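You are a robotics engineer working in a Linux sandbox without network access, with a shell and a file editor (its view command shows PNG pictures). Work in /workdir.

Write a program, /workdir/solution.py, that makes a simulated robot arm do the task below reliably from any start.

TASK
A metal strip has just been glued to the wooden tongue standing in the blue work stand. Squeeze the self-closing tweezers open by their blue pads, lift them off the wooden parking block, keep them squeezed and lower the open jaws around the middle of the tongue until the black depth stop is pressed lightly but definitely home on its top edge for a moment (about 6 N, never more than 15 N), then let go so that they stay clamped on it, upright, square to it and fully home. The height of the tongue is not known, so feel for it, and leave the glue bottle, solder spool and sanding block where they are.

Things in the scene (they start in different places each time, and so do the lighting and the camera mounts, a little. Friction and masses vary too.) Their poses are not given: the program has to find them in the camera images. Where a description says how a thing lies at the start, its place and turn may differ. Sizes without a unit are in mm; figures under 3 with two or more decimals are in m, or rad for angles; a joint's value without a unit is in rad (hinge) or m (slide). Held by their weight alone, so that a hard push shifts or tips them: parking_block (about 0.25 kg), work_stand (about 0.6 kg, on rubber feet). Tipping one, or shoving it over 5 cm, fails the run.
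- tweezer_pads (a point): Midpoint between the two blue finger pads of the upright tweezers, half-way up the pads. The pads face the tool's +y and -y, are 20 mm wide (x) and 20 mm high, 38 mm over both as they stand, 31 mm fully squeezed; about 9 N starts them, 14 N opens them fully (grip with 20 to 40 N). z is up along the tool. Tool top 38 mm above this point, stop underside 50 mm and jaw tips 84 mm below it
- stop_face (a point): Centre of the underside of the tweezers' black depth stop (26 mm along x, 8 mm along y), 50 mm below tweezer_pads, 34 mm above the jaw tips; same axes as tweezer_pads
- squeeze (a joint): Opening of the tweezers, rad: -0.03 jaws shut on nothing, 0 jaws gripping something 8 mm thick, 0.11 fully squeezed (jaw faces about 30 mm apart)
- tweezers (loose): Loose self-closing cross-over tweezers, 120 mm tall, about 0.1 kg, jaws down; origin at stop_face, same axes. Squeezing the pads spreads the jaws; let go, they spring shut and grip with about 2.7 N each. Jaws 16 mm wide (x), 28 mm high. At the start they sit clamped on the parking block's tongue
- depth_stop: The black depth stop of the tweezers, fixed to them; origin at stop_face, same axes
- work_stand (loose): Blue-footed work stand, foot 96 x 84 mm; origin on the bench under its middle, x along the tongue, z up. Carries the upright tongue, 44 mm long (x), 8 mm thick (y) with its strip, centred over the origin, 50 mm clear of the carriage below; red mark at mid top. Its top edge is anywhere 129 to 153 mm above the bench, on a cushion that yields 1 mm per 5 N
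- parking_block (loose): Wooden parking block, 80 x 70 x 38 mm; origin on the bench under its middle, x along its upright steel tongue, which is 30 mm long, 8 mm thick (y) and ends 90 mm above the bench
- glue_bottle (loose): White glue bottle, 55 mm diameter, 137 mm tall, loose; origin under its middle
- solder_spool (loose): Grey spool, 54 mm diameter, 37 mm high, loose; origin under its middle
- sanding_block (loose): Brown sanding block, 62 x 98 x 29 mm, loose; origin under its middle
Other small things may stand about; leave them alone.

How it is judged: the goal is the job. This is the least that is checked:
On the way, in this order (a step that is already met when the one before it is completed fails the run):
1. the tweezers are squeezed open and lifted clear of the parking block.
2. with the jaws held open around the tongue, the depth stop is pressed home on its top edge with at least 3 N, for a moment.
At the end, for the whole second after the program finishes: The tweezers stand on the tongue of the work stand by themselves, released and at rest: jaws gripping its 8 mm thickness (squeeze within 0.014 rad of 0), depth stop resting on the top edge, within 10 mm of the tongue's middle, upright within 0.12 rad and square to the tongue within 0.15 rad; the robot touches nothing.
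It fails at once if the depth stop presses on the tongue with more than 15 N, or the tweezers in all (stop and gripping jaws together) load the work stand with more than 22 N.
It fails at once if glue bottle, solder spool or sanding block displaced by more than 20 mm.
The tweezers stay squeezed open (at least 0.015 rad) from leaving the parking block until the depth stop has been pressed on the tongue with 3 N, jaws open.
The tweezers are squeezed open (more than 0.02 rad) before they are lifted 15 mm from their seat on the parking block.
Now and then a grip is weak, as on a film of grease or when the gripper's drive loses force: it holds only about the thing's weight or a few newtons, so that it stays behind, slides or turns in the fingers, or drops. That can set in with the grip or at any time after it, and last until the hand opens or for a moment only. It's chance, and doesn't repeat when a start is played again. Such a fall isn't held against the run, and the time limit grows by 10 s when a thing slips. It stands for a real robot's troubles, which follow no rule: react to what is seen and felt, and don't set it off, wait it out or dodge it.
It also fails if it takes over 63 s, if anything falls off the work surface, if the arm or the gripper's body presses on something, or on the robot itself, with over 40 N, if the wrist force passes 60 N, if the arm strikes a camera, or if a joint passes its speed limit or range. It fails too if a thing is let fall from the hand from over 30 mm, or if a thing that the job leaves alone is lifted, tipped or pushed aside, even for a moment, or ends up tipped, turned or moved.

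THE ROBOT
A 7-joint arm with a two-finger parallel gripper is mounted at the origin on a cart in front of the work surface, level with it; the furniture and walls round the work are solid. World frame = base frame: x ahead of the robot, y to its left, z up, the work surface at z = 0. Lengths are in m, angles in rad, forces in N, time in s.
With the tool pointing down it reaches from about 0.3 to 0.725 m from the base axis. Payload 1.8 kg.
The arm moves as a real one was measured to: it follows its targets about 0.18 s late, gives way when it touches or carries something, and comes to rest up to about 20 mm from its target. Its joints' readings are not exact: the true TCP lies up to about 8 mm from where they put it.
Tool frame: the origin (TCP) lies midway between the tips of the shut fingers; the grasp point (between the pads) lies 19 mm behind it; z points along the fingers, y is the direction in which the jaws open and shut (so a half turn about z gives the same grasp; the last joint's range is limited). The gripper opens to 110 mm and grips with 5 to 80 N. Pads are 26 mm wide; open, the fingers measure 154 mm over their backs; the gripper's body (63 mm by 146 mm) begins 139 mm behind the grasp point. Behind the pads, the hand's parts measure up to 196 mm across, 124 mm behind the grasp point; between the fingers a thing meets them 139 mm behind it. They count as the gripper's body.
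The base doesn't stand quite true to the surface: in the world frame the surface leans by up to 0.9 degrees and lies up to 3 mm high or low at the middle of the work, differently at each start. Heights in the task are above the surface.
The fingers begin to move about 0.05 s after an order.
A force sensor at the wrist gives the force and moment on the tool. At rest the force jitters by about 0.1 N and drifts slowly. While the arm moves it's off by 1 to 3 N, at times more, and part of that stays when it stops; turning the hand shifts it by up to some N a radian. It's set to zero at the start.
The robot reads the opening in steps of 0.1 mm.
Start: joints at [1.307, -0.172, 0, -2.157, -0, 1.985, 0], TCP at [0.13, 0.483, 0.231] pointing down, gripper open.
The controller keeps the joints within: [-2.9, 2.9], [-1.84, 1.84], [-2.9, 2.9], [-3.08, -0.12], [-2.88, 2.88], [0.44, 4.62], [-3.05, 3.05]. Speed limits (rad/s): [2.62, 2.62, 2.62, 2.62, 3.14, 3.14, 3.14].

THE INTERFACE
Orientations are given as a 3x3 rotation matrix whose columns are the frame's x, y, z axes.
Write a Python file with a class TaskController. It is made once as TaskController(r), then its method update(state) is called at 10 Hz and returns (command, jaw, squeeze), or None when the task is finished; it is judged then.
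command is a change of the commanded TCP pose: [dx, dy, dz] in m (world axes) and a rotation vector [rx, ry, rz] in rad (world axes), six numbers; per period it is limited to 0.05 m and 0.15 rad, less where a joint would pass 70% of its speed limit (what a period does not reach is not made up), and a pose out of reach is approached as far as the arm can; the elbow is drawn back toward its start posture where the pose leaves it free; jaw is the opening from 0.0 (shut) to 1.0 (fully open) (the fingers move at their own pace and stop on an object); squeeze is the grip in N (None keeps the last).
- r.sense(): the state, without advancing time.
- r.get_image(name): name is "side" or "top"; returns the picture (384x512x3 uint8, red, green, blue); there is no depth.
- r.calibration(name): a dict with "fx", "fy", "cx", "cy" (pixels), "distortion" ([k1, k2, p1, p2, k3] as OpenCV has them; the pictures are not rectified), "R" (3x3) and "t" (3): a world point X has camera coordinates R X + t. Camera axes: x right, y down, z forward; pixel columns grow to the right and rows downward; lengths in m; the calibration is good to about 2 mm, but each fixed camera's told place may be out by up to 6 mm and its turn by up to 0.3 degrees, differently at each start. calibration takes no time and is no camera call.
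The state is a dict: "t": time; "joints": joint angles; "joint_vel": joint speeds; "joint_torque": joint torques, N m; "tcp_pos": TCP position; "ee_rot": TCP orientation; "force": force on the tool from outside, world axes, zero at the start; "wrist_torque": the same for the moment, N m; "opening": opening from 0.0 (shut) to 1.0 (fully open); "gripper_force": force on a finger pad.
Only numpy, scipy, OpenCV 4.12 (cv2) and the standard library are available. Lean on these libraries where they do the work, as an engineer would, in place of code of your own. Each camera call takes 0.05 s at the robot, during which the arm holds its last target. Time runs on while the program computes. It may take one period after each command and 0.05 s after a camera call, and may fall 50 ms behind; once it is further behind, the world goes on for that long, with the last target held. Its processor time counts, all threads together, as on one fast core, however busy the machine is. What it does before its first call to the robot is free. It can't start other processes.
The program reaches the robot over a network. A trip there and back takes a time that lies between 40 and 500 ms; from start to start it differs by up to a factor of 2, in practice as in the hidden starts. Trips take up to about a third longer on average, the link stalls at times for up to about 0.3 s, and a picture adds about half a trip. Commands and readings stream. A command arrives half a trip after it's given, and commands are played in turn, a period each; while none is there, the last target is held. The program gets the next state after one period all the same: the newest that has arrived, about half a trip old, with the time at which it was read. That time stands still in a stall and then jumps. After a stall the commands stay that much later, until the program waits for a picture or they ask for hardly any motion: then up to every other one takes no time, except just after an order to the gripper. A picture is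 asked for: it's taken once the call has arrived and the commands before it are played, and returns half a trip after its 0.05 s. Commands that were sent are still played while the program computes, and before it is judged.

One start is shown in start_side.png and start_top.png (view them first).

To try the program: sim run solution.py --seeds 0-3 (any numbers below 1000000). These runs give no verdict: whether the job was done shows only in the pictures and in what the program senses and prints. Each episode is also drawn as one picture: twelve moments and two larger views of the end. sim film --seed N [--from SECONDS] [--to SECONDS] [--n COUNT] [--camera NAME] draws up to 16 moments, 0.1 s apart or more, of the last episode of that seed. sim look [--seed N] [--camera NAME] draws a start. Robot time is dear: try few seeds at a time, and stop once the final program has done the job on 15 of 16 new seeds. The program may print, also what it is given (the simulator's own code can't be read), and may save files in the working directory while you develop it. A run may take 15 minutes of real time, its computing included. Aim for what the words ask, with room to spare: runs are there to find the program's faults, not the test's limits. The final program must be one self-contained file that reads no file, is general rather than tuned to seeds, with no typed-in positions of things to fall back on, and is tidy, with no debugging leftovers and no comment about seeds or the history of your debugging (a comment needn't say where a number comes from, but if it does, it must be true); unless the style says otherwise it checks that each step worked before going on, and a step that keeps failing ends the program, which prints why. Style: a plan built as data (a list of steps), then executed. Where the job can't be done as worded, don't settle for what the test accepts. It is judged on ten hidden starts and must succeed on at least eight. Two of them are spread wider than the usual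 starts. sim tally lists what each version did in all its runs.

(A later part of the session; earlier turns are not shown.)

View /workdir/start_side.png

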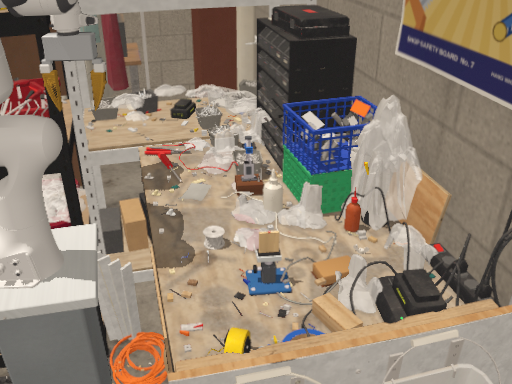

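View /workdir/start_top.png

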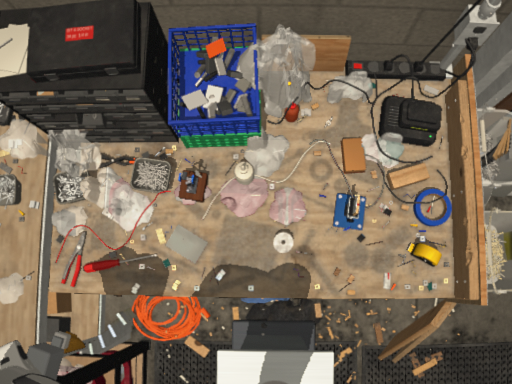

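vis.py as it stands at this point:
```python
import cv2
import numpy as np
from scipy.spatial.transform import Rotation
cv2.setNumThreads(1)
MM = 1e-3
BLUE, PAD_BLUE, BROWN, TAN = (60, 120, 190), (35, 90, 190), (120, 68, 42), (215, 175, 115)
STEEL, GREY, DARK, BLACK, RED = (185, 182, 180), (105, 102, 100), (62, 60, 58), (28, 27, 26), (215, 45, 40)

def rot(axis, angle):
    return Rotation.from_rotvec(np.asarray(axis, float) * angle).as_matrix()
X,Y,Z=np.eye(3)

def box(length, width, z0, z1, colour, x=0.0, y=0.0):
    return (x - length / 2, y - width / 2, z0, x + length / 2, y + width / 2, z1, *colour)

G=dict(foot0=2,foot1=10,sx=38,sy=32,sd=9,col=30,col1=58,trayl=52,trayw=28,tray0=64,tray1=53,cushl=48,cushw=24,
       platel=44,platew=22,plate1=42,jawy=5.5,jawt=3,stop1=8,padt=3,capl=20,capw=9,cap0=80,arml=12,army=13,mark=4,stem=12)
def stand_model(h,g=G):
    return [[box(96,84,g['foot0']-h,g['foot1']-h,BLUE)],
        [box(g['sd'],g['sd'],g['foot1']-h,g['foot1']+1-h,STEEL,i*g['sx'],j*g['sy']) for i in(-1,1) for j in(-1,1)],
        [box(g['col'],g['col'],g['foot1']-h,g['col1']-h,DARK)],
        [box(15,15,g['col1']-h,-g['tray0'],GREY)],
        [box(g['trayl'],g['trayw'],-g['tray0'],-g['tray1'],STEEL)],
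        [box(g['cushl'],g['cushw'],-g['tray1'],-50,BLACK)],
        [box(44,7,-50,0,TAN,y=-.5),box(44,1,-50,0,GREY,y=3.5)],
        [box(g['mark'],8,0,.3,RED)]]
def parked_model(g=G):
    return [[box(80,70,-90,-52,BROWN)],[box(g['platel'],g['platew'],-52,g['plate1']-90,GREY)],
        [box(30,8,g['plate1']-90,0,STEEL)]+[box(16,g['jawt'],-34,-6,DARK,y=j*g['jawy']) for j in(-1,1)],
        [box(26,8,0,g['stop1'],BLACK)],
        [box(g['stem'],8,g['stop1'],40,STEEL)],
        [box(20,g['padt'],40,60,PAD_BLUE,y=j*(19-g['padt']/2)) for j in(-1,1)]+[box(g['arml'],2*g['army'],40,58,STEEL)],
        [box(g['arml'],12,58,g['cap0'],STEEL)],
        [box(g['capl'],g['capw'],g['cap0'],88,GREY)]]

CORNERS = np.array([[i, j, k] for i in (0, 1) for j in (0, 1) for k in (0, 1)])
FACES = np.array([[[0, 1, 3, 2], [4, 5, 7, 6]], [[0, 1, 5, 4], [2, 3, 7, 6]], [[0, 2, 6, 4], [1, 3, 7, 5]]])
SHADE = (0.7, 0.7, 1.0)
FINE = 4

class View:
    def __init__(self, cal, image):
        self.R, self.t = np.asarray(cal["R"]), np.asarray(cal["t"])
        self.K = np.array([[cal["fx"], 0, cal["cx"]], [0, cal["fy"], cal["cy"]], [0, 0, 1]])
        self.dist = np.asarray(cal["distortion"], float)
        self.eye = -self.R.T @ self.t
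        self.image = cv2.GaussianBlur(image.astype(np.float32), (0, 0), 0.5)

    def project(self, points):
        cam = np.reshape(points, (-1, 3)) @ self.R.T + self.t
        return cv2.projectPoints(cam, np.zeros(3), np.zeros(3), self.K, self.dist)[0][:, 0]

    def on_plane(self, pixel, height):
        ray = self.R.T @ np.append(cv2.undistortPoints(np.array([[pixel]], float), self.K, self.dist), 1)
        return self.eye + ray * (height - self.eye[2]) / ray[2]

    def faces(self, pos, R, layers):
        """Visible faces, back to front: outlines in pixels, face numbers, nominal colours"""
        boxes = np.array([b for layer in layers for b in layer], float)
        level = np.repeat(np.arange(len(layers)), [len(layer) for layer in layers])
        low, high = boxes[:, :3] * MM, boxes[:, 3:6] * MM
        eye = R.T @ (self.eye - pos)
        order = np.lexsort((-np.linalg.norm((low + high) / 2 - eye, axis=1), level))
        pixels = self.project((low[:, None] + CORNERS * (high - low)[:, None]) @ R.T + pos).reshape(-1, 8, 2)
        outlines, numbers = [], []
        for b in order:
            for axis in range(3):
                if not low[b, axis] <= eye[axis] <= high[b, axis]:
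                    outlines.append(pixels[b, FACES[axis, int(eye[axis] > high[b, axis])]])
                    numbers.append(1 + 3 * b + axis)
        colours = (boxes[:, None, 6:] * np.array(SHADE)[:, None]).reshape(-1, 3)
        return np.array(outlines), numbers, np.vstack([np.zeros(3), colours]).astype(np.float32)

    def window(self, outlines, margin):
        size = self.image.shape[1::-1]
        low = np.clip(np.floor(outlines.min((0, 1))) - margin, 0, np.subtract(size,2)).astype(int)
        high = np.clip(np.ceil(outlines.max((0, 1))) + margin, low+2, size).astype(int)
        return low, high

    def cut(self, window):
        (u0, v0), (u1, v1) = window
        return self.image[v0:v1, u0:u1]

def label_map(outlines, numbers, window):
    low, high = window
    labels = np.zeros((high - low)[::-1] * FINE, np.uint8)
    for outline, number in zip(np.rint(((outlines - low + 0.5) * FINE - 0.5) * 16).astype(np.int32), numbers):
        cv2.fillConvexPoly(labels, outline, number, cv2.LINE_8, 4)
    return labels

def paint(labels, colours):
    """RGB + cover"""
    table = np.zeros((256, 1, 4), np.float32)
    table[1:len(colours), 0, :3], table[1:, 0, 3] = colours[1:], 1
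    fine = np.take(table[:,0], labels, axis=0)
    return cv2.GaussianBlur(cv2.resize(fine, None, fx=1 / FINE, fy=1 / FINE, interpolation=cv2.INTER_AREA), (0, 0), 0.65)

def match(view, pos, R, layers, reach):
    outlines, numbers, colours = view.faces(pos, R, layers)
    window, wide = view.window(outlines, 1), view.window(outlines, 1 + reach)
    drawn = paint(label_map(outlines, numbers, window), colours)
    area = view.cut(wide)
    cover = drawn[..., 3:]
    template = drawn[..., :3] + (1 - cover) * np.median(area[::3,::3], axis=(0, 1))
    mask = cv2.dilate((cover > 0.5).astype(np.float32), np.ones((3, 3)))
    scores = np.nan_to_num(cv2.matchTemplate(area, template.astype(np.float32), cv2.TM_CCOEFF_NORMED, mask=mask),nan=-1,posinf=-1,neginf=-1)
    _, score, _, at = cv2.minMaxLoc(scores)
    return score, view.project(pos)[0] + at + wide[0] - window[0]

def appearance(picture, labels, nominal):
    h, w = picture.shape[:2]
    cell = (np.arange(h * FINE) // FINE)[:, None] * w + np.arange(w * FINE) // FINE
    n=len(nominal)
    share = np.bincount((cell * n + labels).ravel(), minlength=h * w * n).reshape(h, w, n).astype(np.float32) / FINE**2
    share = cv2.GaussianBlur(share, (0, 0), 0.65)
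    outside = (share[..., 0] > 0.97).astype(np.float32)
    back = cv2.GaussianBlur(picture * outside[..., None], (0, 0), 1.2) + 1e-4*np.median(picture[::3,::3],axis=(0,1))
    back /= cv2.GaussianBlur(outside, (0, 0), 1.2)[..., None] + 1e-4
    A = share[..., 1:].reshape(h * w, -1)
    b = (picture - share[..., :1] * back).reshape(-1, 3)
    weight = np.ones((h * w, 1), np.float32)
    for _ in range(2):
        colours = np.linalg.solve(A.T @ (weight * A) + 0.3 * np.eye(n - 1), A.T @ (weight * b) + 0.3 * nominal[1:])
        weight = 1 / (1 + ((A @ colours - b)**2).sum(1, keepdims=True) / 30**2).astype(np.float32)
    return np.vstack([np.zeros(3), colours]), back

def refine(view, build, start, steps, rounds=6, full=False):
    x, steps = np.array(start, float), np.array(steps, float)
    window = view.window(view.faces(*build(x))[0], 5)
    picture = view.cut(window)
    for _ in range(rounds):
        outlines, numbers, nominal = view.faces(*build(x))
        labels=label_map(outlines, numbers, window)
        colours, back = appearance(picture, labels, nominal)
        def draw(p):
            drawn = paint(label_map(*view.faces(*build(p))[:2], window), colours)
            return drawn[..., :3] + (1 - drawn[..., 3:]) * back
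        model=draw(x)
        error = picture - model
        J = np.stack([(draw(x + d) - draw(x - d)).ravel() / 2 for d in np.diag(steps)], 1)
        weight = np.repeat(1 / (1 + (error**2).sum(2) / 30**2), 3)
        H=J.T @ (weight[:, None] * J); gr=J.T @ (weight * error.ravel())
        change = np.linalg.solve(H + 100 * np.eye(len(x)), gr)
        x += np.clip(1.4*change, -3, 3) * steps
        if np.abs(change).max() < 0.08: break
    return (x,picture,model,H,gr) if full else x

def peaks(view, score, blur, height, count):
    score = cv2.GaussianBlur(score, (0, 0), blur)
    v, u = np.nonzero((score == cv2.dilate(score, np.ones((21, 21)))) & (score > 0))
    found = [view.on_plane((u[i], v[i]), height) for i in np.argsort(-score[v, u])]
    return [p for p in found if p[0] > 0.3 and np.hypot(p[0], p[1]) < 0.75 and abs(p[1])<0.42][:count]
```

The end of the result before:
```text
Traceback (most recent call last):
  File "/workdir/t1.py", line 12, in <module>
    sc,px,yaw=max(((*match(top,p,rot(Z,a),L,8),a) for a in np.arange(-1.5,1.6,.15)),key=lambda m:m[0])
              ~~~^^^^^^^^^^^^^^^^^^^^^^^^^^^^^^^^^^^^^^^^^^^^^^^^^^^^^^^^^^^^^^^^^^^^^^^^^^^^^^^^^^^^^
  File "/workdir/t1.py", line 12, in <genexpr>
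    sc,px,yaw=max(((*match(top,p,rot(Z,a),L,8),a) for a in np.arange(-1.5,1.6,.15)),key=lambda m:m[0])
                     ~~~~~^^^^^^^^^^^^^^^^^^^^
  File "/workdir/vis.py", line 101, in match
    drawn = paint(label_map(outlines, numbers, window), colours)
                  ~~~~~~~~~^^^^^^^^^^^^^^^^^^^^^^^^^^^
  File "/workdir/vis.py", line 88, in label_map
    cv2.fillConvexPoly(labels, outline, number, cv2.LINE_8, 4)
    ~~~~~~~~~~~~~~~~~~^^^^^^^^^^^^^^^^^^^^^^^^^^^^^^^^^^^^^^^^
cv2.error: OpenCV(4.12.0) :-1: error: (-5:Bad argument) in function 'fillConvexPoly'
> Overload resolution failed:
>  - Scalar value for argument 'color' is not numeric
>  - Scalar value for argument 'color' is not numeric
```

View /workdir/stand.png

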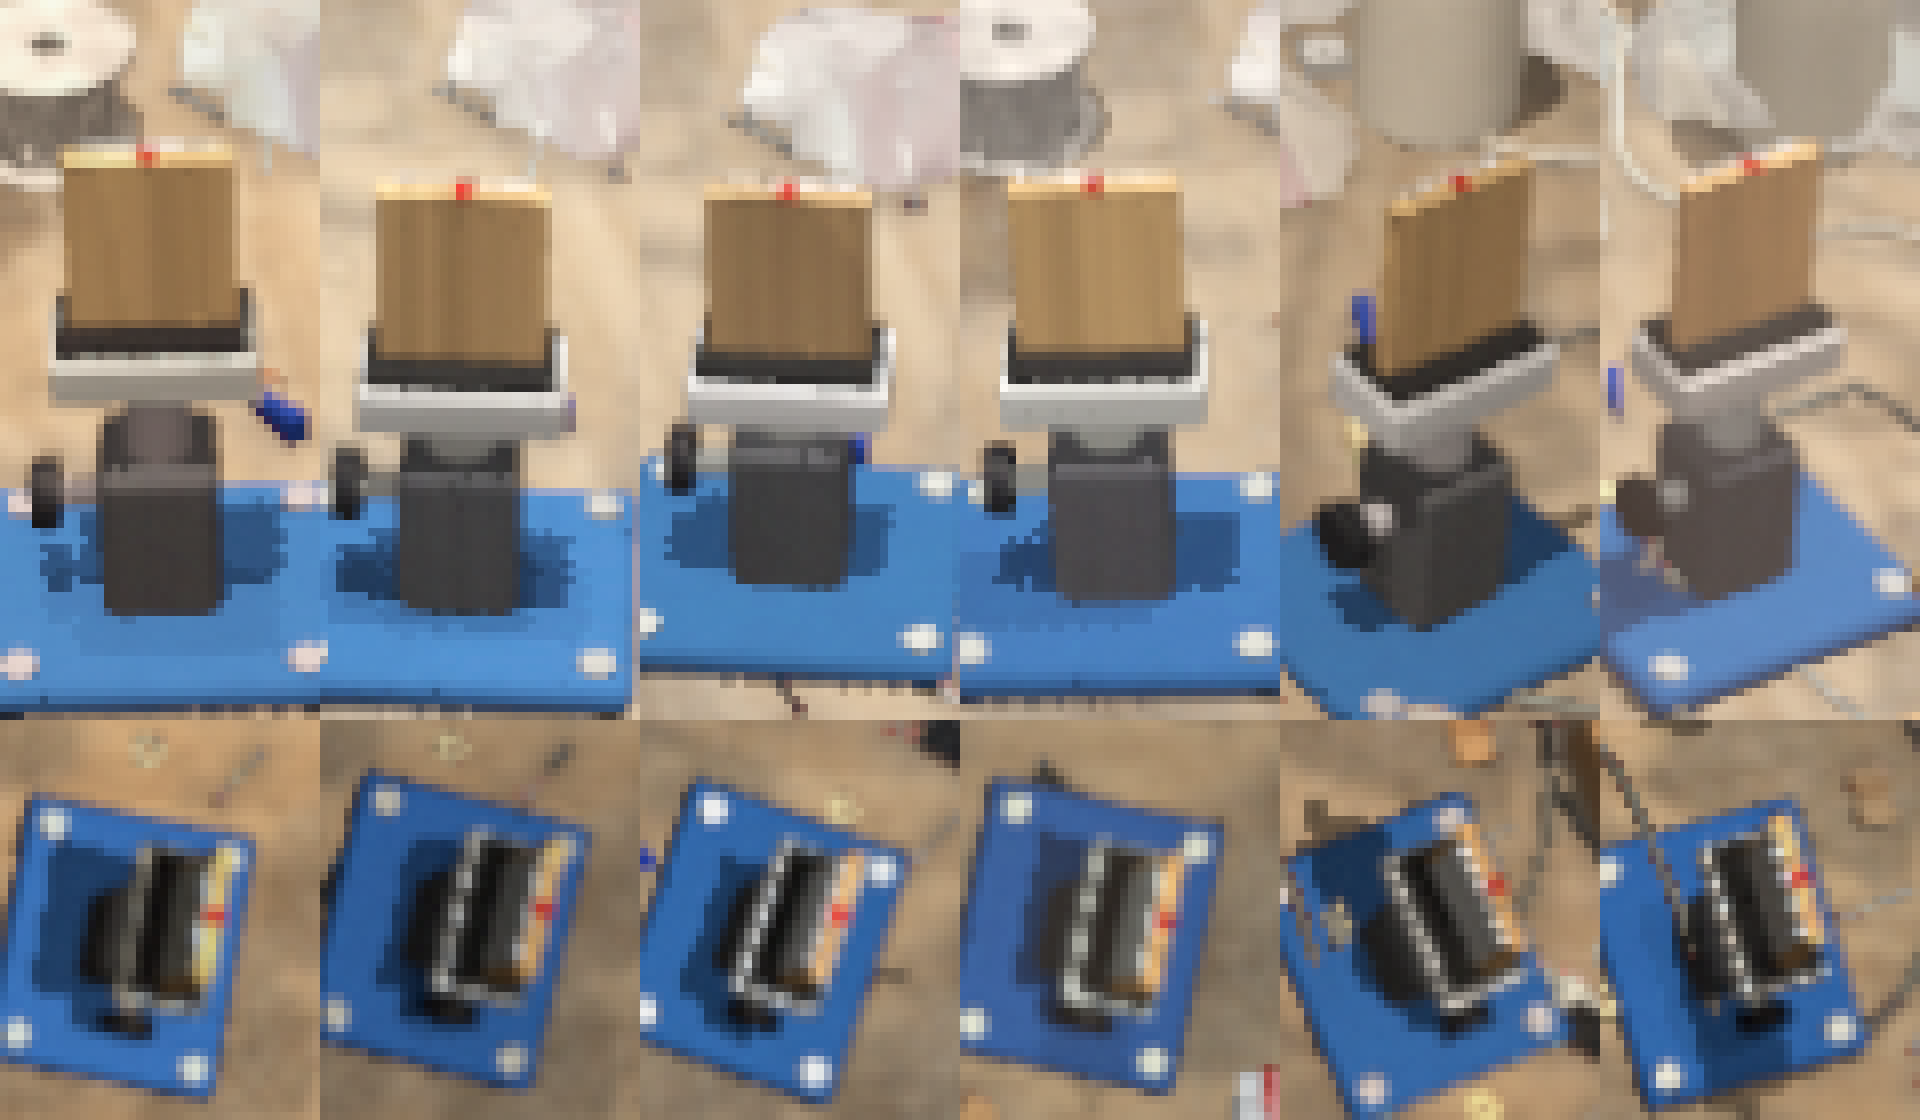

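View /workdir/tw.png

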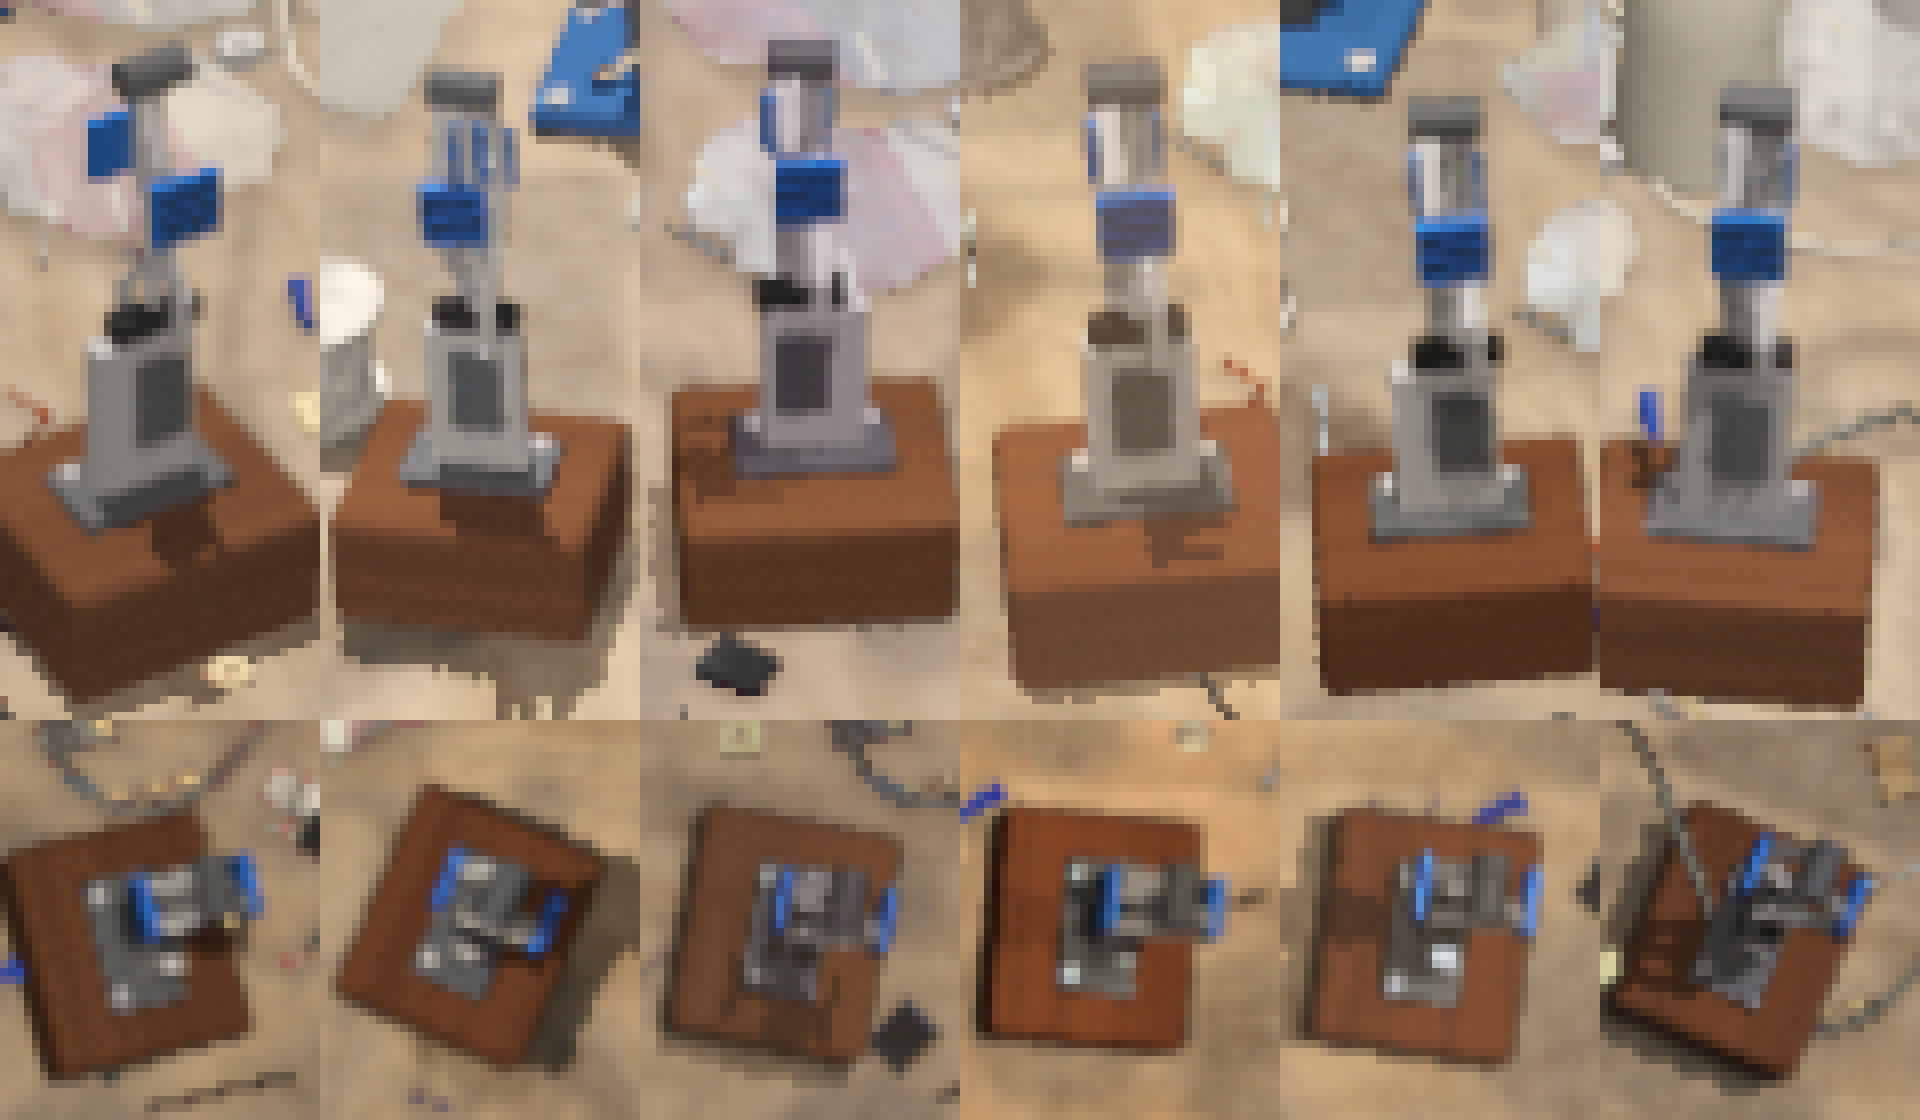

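```bash
cd /workdir; sed -i 's/numbers.append(1 + 3 \* b + axis)/numbers.append(int(1 + 3 * b + axis))/' vis.py; OMP_NUM_THREADS=1 python3 t1.py && python3 -c "
import cv2,numpy as np
a=cv2.imread('stand.png')[:1080];b=cv2.imread('tw.png')[:1080];cv2.imwrite('c.png',np.vstack([a,b]))"
```

View /workdir/c.png

```text
stand 0 0.63 0.74 [ 0.518  0.116 -0.487] side-top [-5.9  3.4  3.6] 0.1285 0.10 0.10
stand 1 0.78 0.80 [ 0.541 -0.151  0.451] side-top [  6.3 -14.3  -8.2] 0.1458 0.09 0.10
stand 2 0.58 0.64 [ 0.562  0.199 -0.422] side-top [-2.6  8.9 26.2] 0.146 0.09 0.11
stand 3 0.78 0.82 [ 0.41  -0.132  0.084] side-top [ 0.5 -7.4  7.6] 0.1413 0.09 0.12
stand 4 0.79 0.85 [ 0.475  0.286 -0.426] side-top [ 2.1  1.  -5.2] 0.1483 0.10 0.09
stand 5 0.75 0.85 [ 0.437 -0.259 -0.216] side-top [-0.9 -4.2 -7.2] 0.1512 0.10 0.15
stand 6 0.70 0.84 [ 0.488  0.175 -0.124] side-top [  6.3  12.4 -12.2] 0.1535 0.10 0.08
stand 7 0.81 0.85 [ 0.448 -0.269 -0.274] side-top [-7.  -1.6 -2.8] 0.1369 0.10 0.10
stand 8 0.75 0.86 [0.447 0.208 0.286] side-top [  1.2 -11.   -1.4] 0.1328 0.09 0.09
stand 9 0.77 0.83 [ 0.591 -0.218  0.278] side-top [-12.5   0.3  -1.8] 0.1479 0.09 0.13
stand 10 0.40 0.51 [ 0.564  0.102 -0.329] side-top [ 2.6 33.3 21.5] 0.1349 0.10 0.12
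stand 11 0.54 0.55 [ 0.548  0.163 -0.475] side-top [11.3 20.3 18.5] 0.1257 0.09 0.10
stand 12 0.79 0.83 [ 0.461 -0.239 -0.326] side-top [-4.8  0.4 12.4] 0.1353 0.09 0.10
stand 13 0.75 0.82 [ 0.418 -0.245 -0.241] side-top [ -6.    0.5 -12.4] 0.1382 0.10 0.11
stand 14 0.74 0.79 [ 0.563 -0.244  0.364] side-top [-2.1 -8.2  9.1] 0.1453 0.10 0.11
stand 15 0.82 0.88 [ 0.45   0.174 -0.453] side-top [-0.4 -8.7  3.1] 0.1502 0.09 0.13
stand 16 0.83 0.86 [ 0.419 -0.109 -0.152] side-top [4.6 5.3 3. ] 0.1461 0.09 0.07
stand 17 0.72 0.76 [ 0.457  0.194 -0.134] side-top [-0.2 -8.9  0.8] 0.152 0.10 0.07
stand 18 0.71 0.80 [ 0.464 -0.194 -0.419] side-top [-3.   1.3  6.6] 0.15 0.10 0.09
stand 19 0.74 0.79 [ 0.557 -0.149 -0.439] side-top [-3.4 -9.8  6.3] 0.1427 0.09 0.13
stand 20 0.62 0.61 [ 0.425 -0.213  0.019] side-top [ 1.8  4.2 17.3] 0.1291 0.09 0.10
stand 21 0.76 0.82 [ 0.526  0.209 -0.413] side-top [-11.6 -15.6 -16.6] 0.1326 0.09 0.09
stand 22 0.58 0.68 [ 0.54  -0.057  0.145] side-top [ -0.2   5.2 -13.9] 0.1368 0.09 0.10
stand 23 0.51 0.62 [ 0.601  0.188 -0.386] side-top [ -6.7   3.5 -32.5] 0.141 0.09 0.10
tw 0 0.70 0.78 [ 0.5   -0.235  0.231] side-top [-4.6 -1.5 20.3] 0.09 0.09 0.09
tw 1 0.65 0.81 [ 0.495  0.132 -0.102] side-top [  5.8 -13.1  -5.8] 0.09 0.08 0.06
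tw 2 0.62 0.80 [ 0.438 -0.069 -0.444] side-top [-2.7  3.6 66.6] 0.09 0.08 0.06
tw 3 0.59 0.59 [ 0.427  0.055 -0.332] side-top [  -0.9  -11.1 -101.9] 0.09 0.08 0.05
tw 4 0.68 0.83 [ 0.533 -0.082 -0.33 ] side-top [ 4.8 -1.5 -2.8] 0.09 0.08 0.05
tw 5 0.58 0.42 [ 0.57   0.083 -0.448] side-top [  2.3   5.3 -47.3] 0.09 0.09 0.07
tw 6 0.68 0.82 [ 0.497 -0.192 -0.169] side-top [ 2.6 12.2 13.6] 0.09 0.09 0.06
tw 7 0.60 0.75 [0.507 0.151 0.329] side-top [ -5.3   7.3 -23.4] 0.09 0.09 0.06
tw 8 0.73 0.86 [ 0.439 -0.232 -0.12 ] side-top [  2.4  -5.3 -16.2] 0.09 0.09 0.06
tw 9 0.70 0.84 [0.505 0.19  0.409] side-top [-14.2   1.8 -13.5] 0.09 0.09 0.05
tw 10 0.67 0.76 [ 0.414 -0.265  0.339] side-top [ 0.4  7.3 39.5] 0.09 0.09 0.08
tw 11 0.61 0.79 [ 0.447 -0.199 -0.358] side-top [  9.8   4.1 -15.7] 0.09 0.09 0.06
tw 12 0.60 0.37 [ 0.58   0.132 -0.38 ] side-top [ -3.9   2.1 -78.7] 0.09 0.09 0.07
tw 13 0.58 0.63 [ 0.543  0.103 -0.486] side-top [ -2.5   0.7 -62.3] 0.09 0.09 0.08
tw 14 0.61 0.41 [0.585 0.096 0.209] side-top [  5.2  20.4 -26.6] 0.09 0.09 0.08
tw 15 0.56 0.78 [ 0.443 -0.164 -0.145] side-top [ -1.1 -11.7 -35.5] 0.09 0.09 0.07
tw 16 0.64 0.63 [0.553 0.212 0.345] side-top [ 6.   2.  14.5] 0.09 0.09 0.07
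tw 17 0.53 0.73 [ 0.425 -0.069  0.114] side-top [ -0.5 -10.5  16.6] 0.09 0.09 0.06
tw 18 0.42 0.31 [0.575 0.162 0.087] side-top [ -5.5  50.9 -46.8] 0.09 0.11 0.08
tw 19 0.58 0.75 [0.502 0.127 0.042] side-top [ -2.2  -5.2 -15.7] 0.09 0.08 0.05
tw 20 0.67 0.82 [0.501 0.219 0.516] side-top [ -0.2  -5.2 -56.7] 0.09 0.09 0.04
tw 21 0.60 0.75 [ 0.581 -0.211 -0.355] side-top [-10.1  -8.1 -61.9] 0.09 0.08 0.07
tw 22 0.67 0.69 [0.504 0.133 0.345] side-top [-0.1  4.8 61.2] 0.09 0.09 0.06
tw 23 0.32 0.78 [ 0.594 -0.05  -0.269] side-top [-4.7 10.3  8.3] 0.09 0.10 0.09
```

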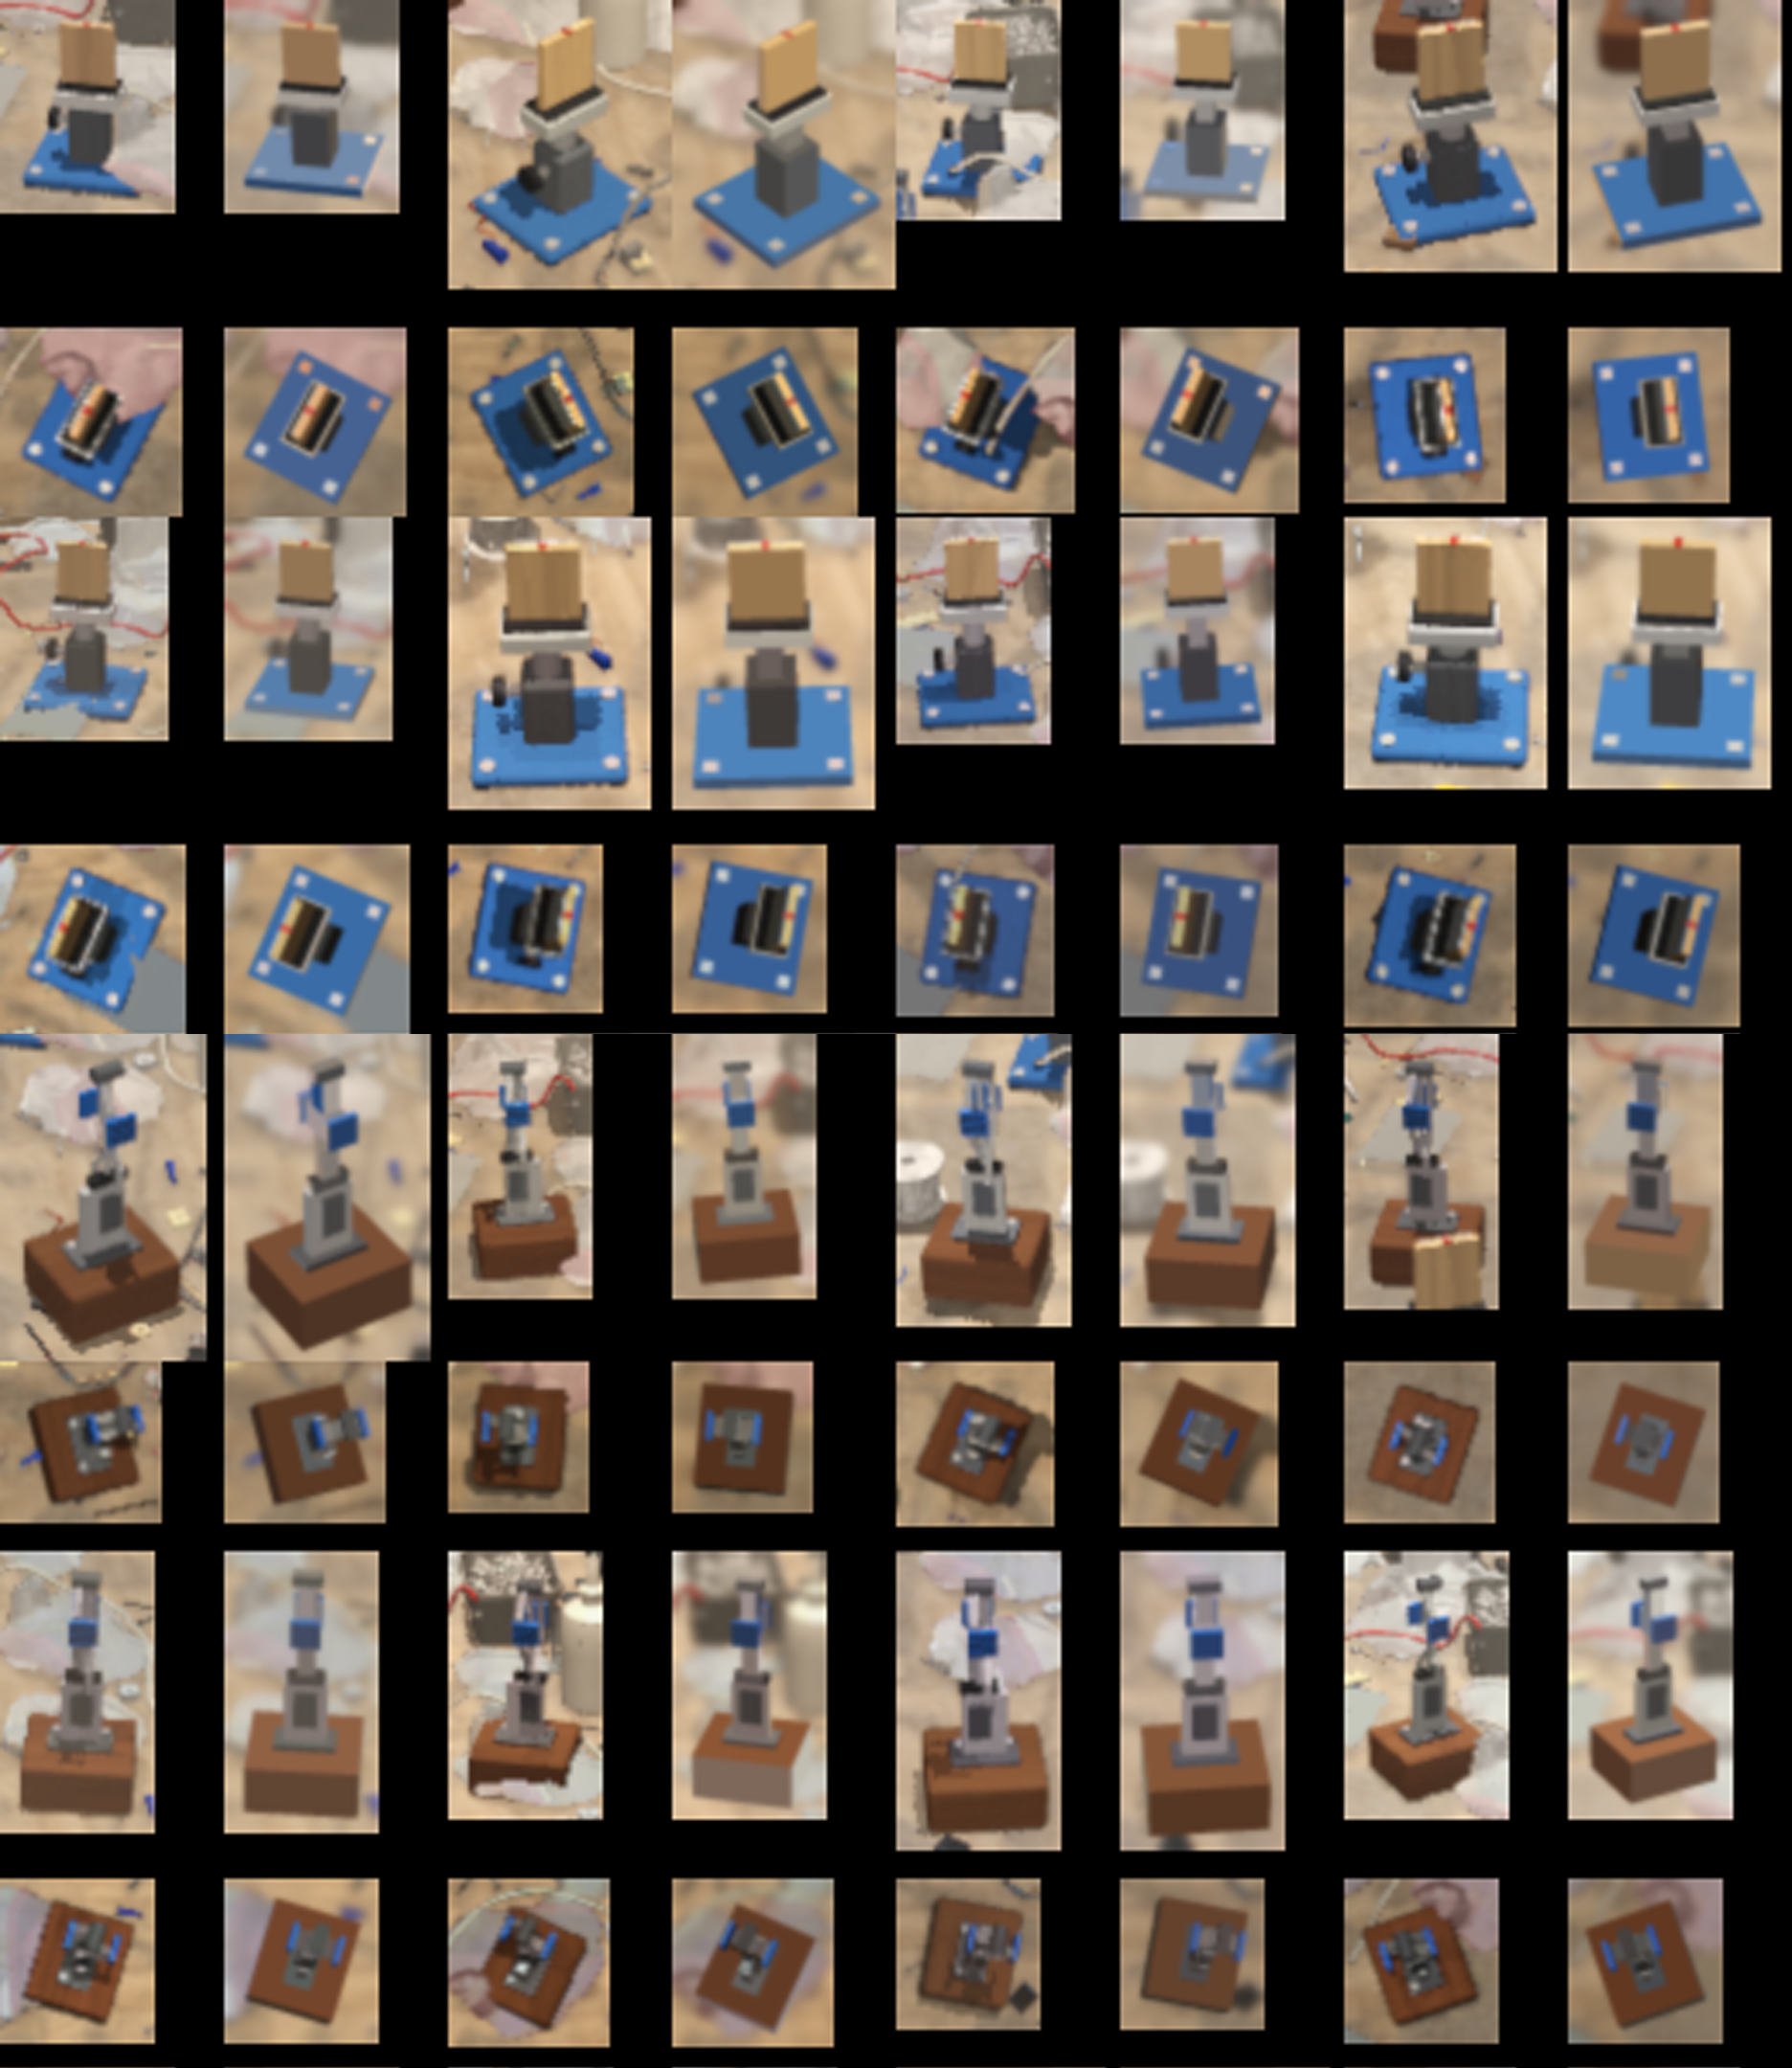

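```bash
cd /workdir; cat > exp1.py <<'E'
import numpy as np, pickle
from scipy.spatial.transform import Rotation as Ro
def down(y): return Ro.from_rotvec([0,0,y]).as_matrix()@np.diag([1.,-1,-1])
class TaskController:
    def __init__(s,r):
        s.r=r; s.log=[]; s.ims=[]; s.jaw=1.;s.sq=30
        s.st=r.sense(); s.p=s.st['tcp_pos'].copy(); s.R=s.st['ee_rot'].copy(); s.g=s.run(); s.tag=''
        s.cal={n:r.calibration(n) for n in('side','top')}
    def update(s,st):
        s.st=st
        c=next(s.g,None)
        if c is None:
            pickle.dump((s.log,s.ims,s.cal),open('/workdir/data/exp1.pkl','wb')); return None
        s.p=s.p+c[:3]; s.R=Ro.from_rotvec(c[3:]).as_matrix()@s.R
        s.log.append(dict(st,cp=s.p.copy(),cR=s.R.copy(),jaw=s.jaw,tag=s.tag))
        return c,s.jaw,s.sq
    def wait(s,n):
        for _ in range(n): yield np.zeros(6)
    def rel(s,d,n):
        u=np.linspace(0,1,n+1); u=u*u*(3-2*u)
        for k in np.diff(u): yield np.r_[d,np.zeros(6-len(d))]*k
    def go(s,p,R,n):
        yield from s.rel(np.r_[p-s.st['tcp_pos'],Ro.from_matrix(R@s.st['ee_rot'].T).as_rotvec()],n)
    def pic(s):
        s.ims.append((s.tag,s.r.get_image('side'),s.r.get_image('top'),s.r.sense()))
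    def run(s):
        T=np.array([.498,.129,.14-.019]); R=down(-.105); S=np.array([.544,-.154,.146+.031]); RS=down(.45)
        s.tag='go'; yield from s.go(T+[0,0,.11],R,25); yield from s.wait(10)
        s.tag='corr'; s.jaw=.7
        for i in range(2):
            yield from s.go(T+[0,0,.11],R,3); yield from s.wait(7)
        s.pic()
        for ax in range(3):
            s.tag='ramp%d'%ax
            for sg,n in((1,12),(-1,24),(1,12)):
                for k in range(n): yield np.eye(6)[ax]*.001*sg
            yield from s.wait(3)
        s.tag='down';yield from s.go(T,R,12); yield from s.wait(6)
        for i in range(2):
            yield from s.go(T,R,3); yield from s.wait(6)
        s.pic()
        s.tag='close'; s.jaw=.5; yield from s.wait(5)
        for w in np.arange(55,27,-1.): s.jaw=w/110; yield np.zeros(6)
        s.jaw=0; yield from s.wait(8); s.pic()
        s.tag='lift'; yield from s.rel([0,0,.15],15); yield from s.wait(5); s.pic()
        s.tag='show'; yield from s.go(np.array([.35,-.25,.35]),down(-.5),22); 
        yield from s.go(np.array([.33,-.55,.42]),down(0),18);yield from s.wait(5); s.pic()
        yield from s.rel([0,0,0,0,0,-1.4],15);yield from s.wait(5); s.pic()
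        s.tag='stand'; yield from s.go(S+[0,0,.08],RS,28); yield from s.wait(6)
        yield from s.go(S+[0,0,.055],RS,5); yield from s.wait(6)
        yield from s.go(S+[0,0,.055],RS,3); yield from s.wait(6); s.pic()
        s.tag='press'; f0=s.st['force'][2]
        for k in range(100):
            if s.st['force'][2]-f0>4: break
            yield np.r_[0,0,-.002 if k<18 else -.0007,0,0,0]
        s.tag='hold';yield from s.wait(10); s.pic()
        s.tag='open'
        for w in np.arange(30,44,1.): s.jaw=w/110; yield np.zeros(6)
        s.jaw=.7; yield from s.wait(5)
        yield from s.rel([0,0,.1],10); yield from s.wait(3); s.pic()
E
sim run exp1.py --seeds 1; ls pics; python3 -c "import matplotlib"
```

```text
seed 1: ran (61.43 s)
  peaks (forces smoothed over 0.04 s; joint_speed as a share of its limit): {'wrist_N': 4.42, 'joint_speed': 0.52}
seed 1 drawn, picture: /workdir/pics/film_27_1.png
1 run
film_27_1.png
look_1.png
look_2.png
part_0_0.png
Traceback (most recent call last):
  File "<string>", line 1, in <module>
    import matplotlib
ModuleNotFoundError: No module named 'matplotlib'
```

View /workdir/pics/film_27_1.png

```bash
cd /workdir; cat > show.py <<'E'
import pickle,sys,numpy as np
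from scipy.spatial.transform import Rotation as Ro
np.set_printoptions(suppress=True,linewidth=200,precision=1,floatmode='fixed')
log,ims,cal=pickle.load(open('data/exp1.pkl','rb'))
for i,l in enumerate(log):
    if l['tag'] in('show','stand','go','lift') and i%4: continue
    if l['tag'][:4]=='ramp' and i%2: continue
    print(l['tag'][:5],'%.2f'%l['t'],l['tcp_pos']*1e3,'e',(l['cp']-l['tcp_pos'])*1e3,Ro.from_matrix(l['cR']@l['ee_rot'].T).as_rotvec().__mul__(1e3).round().astype(int),'F',l['force'],'%.0f %.1f %.0f'%(l['jaw']*110,l['opening']*110,l['gripper_force']))
E
python3 show.py | tr -s ' ' > o.txt; head -c 29000 o.txt
```

```bash
cd /workdir; sleep 2; tail -c +29001 o.txt
```

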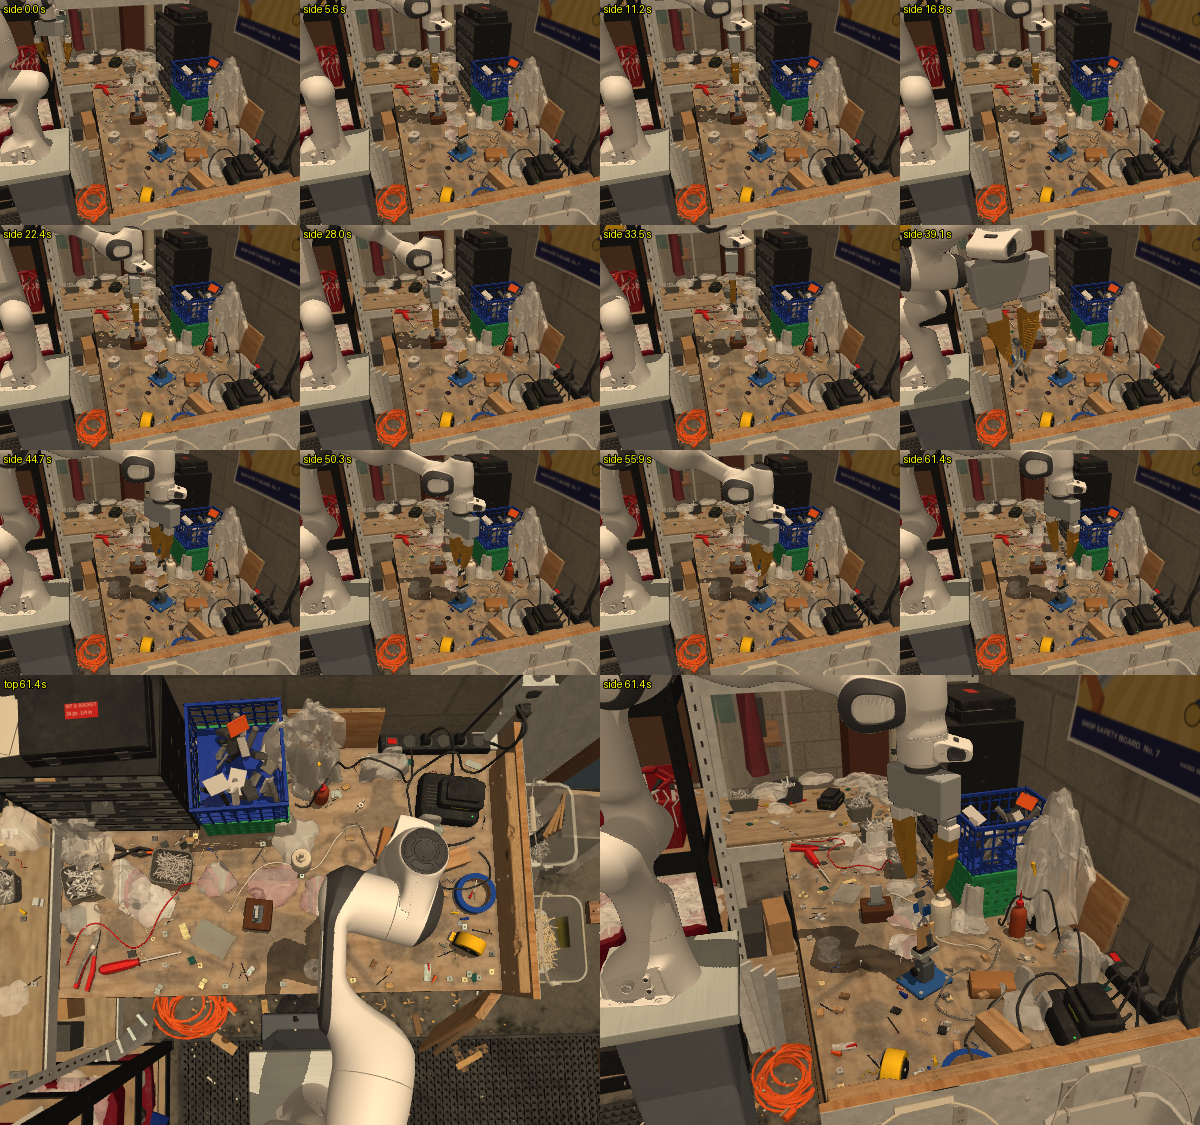

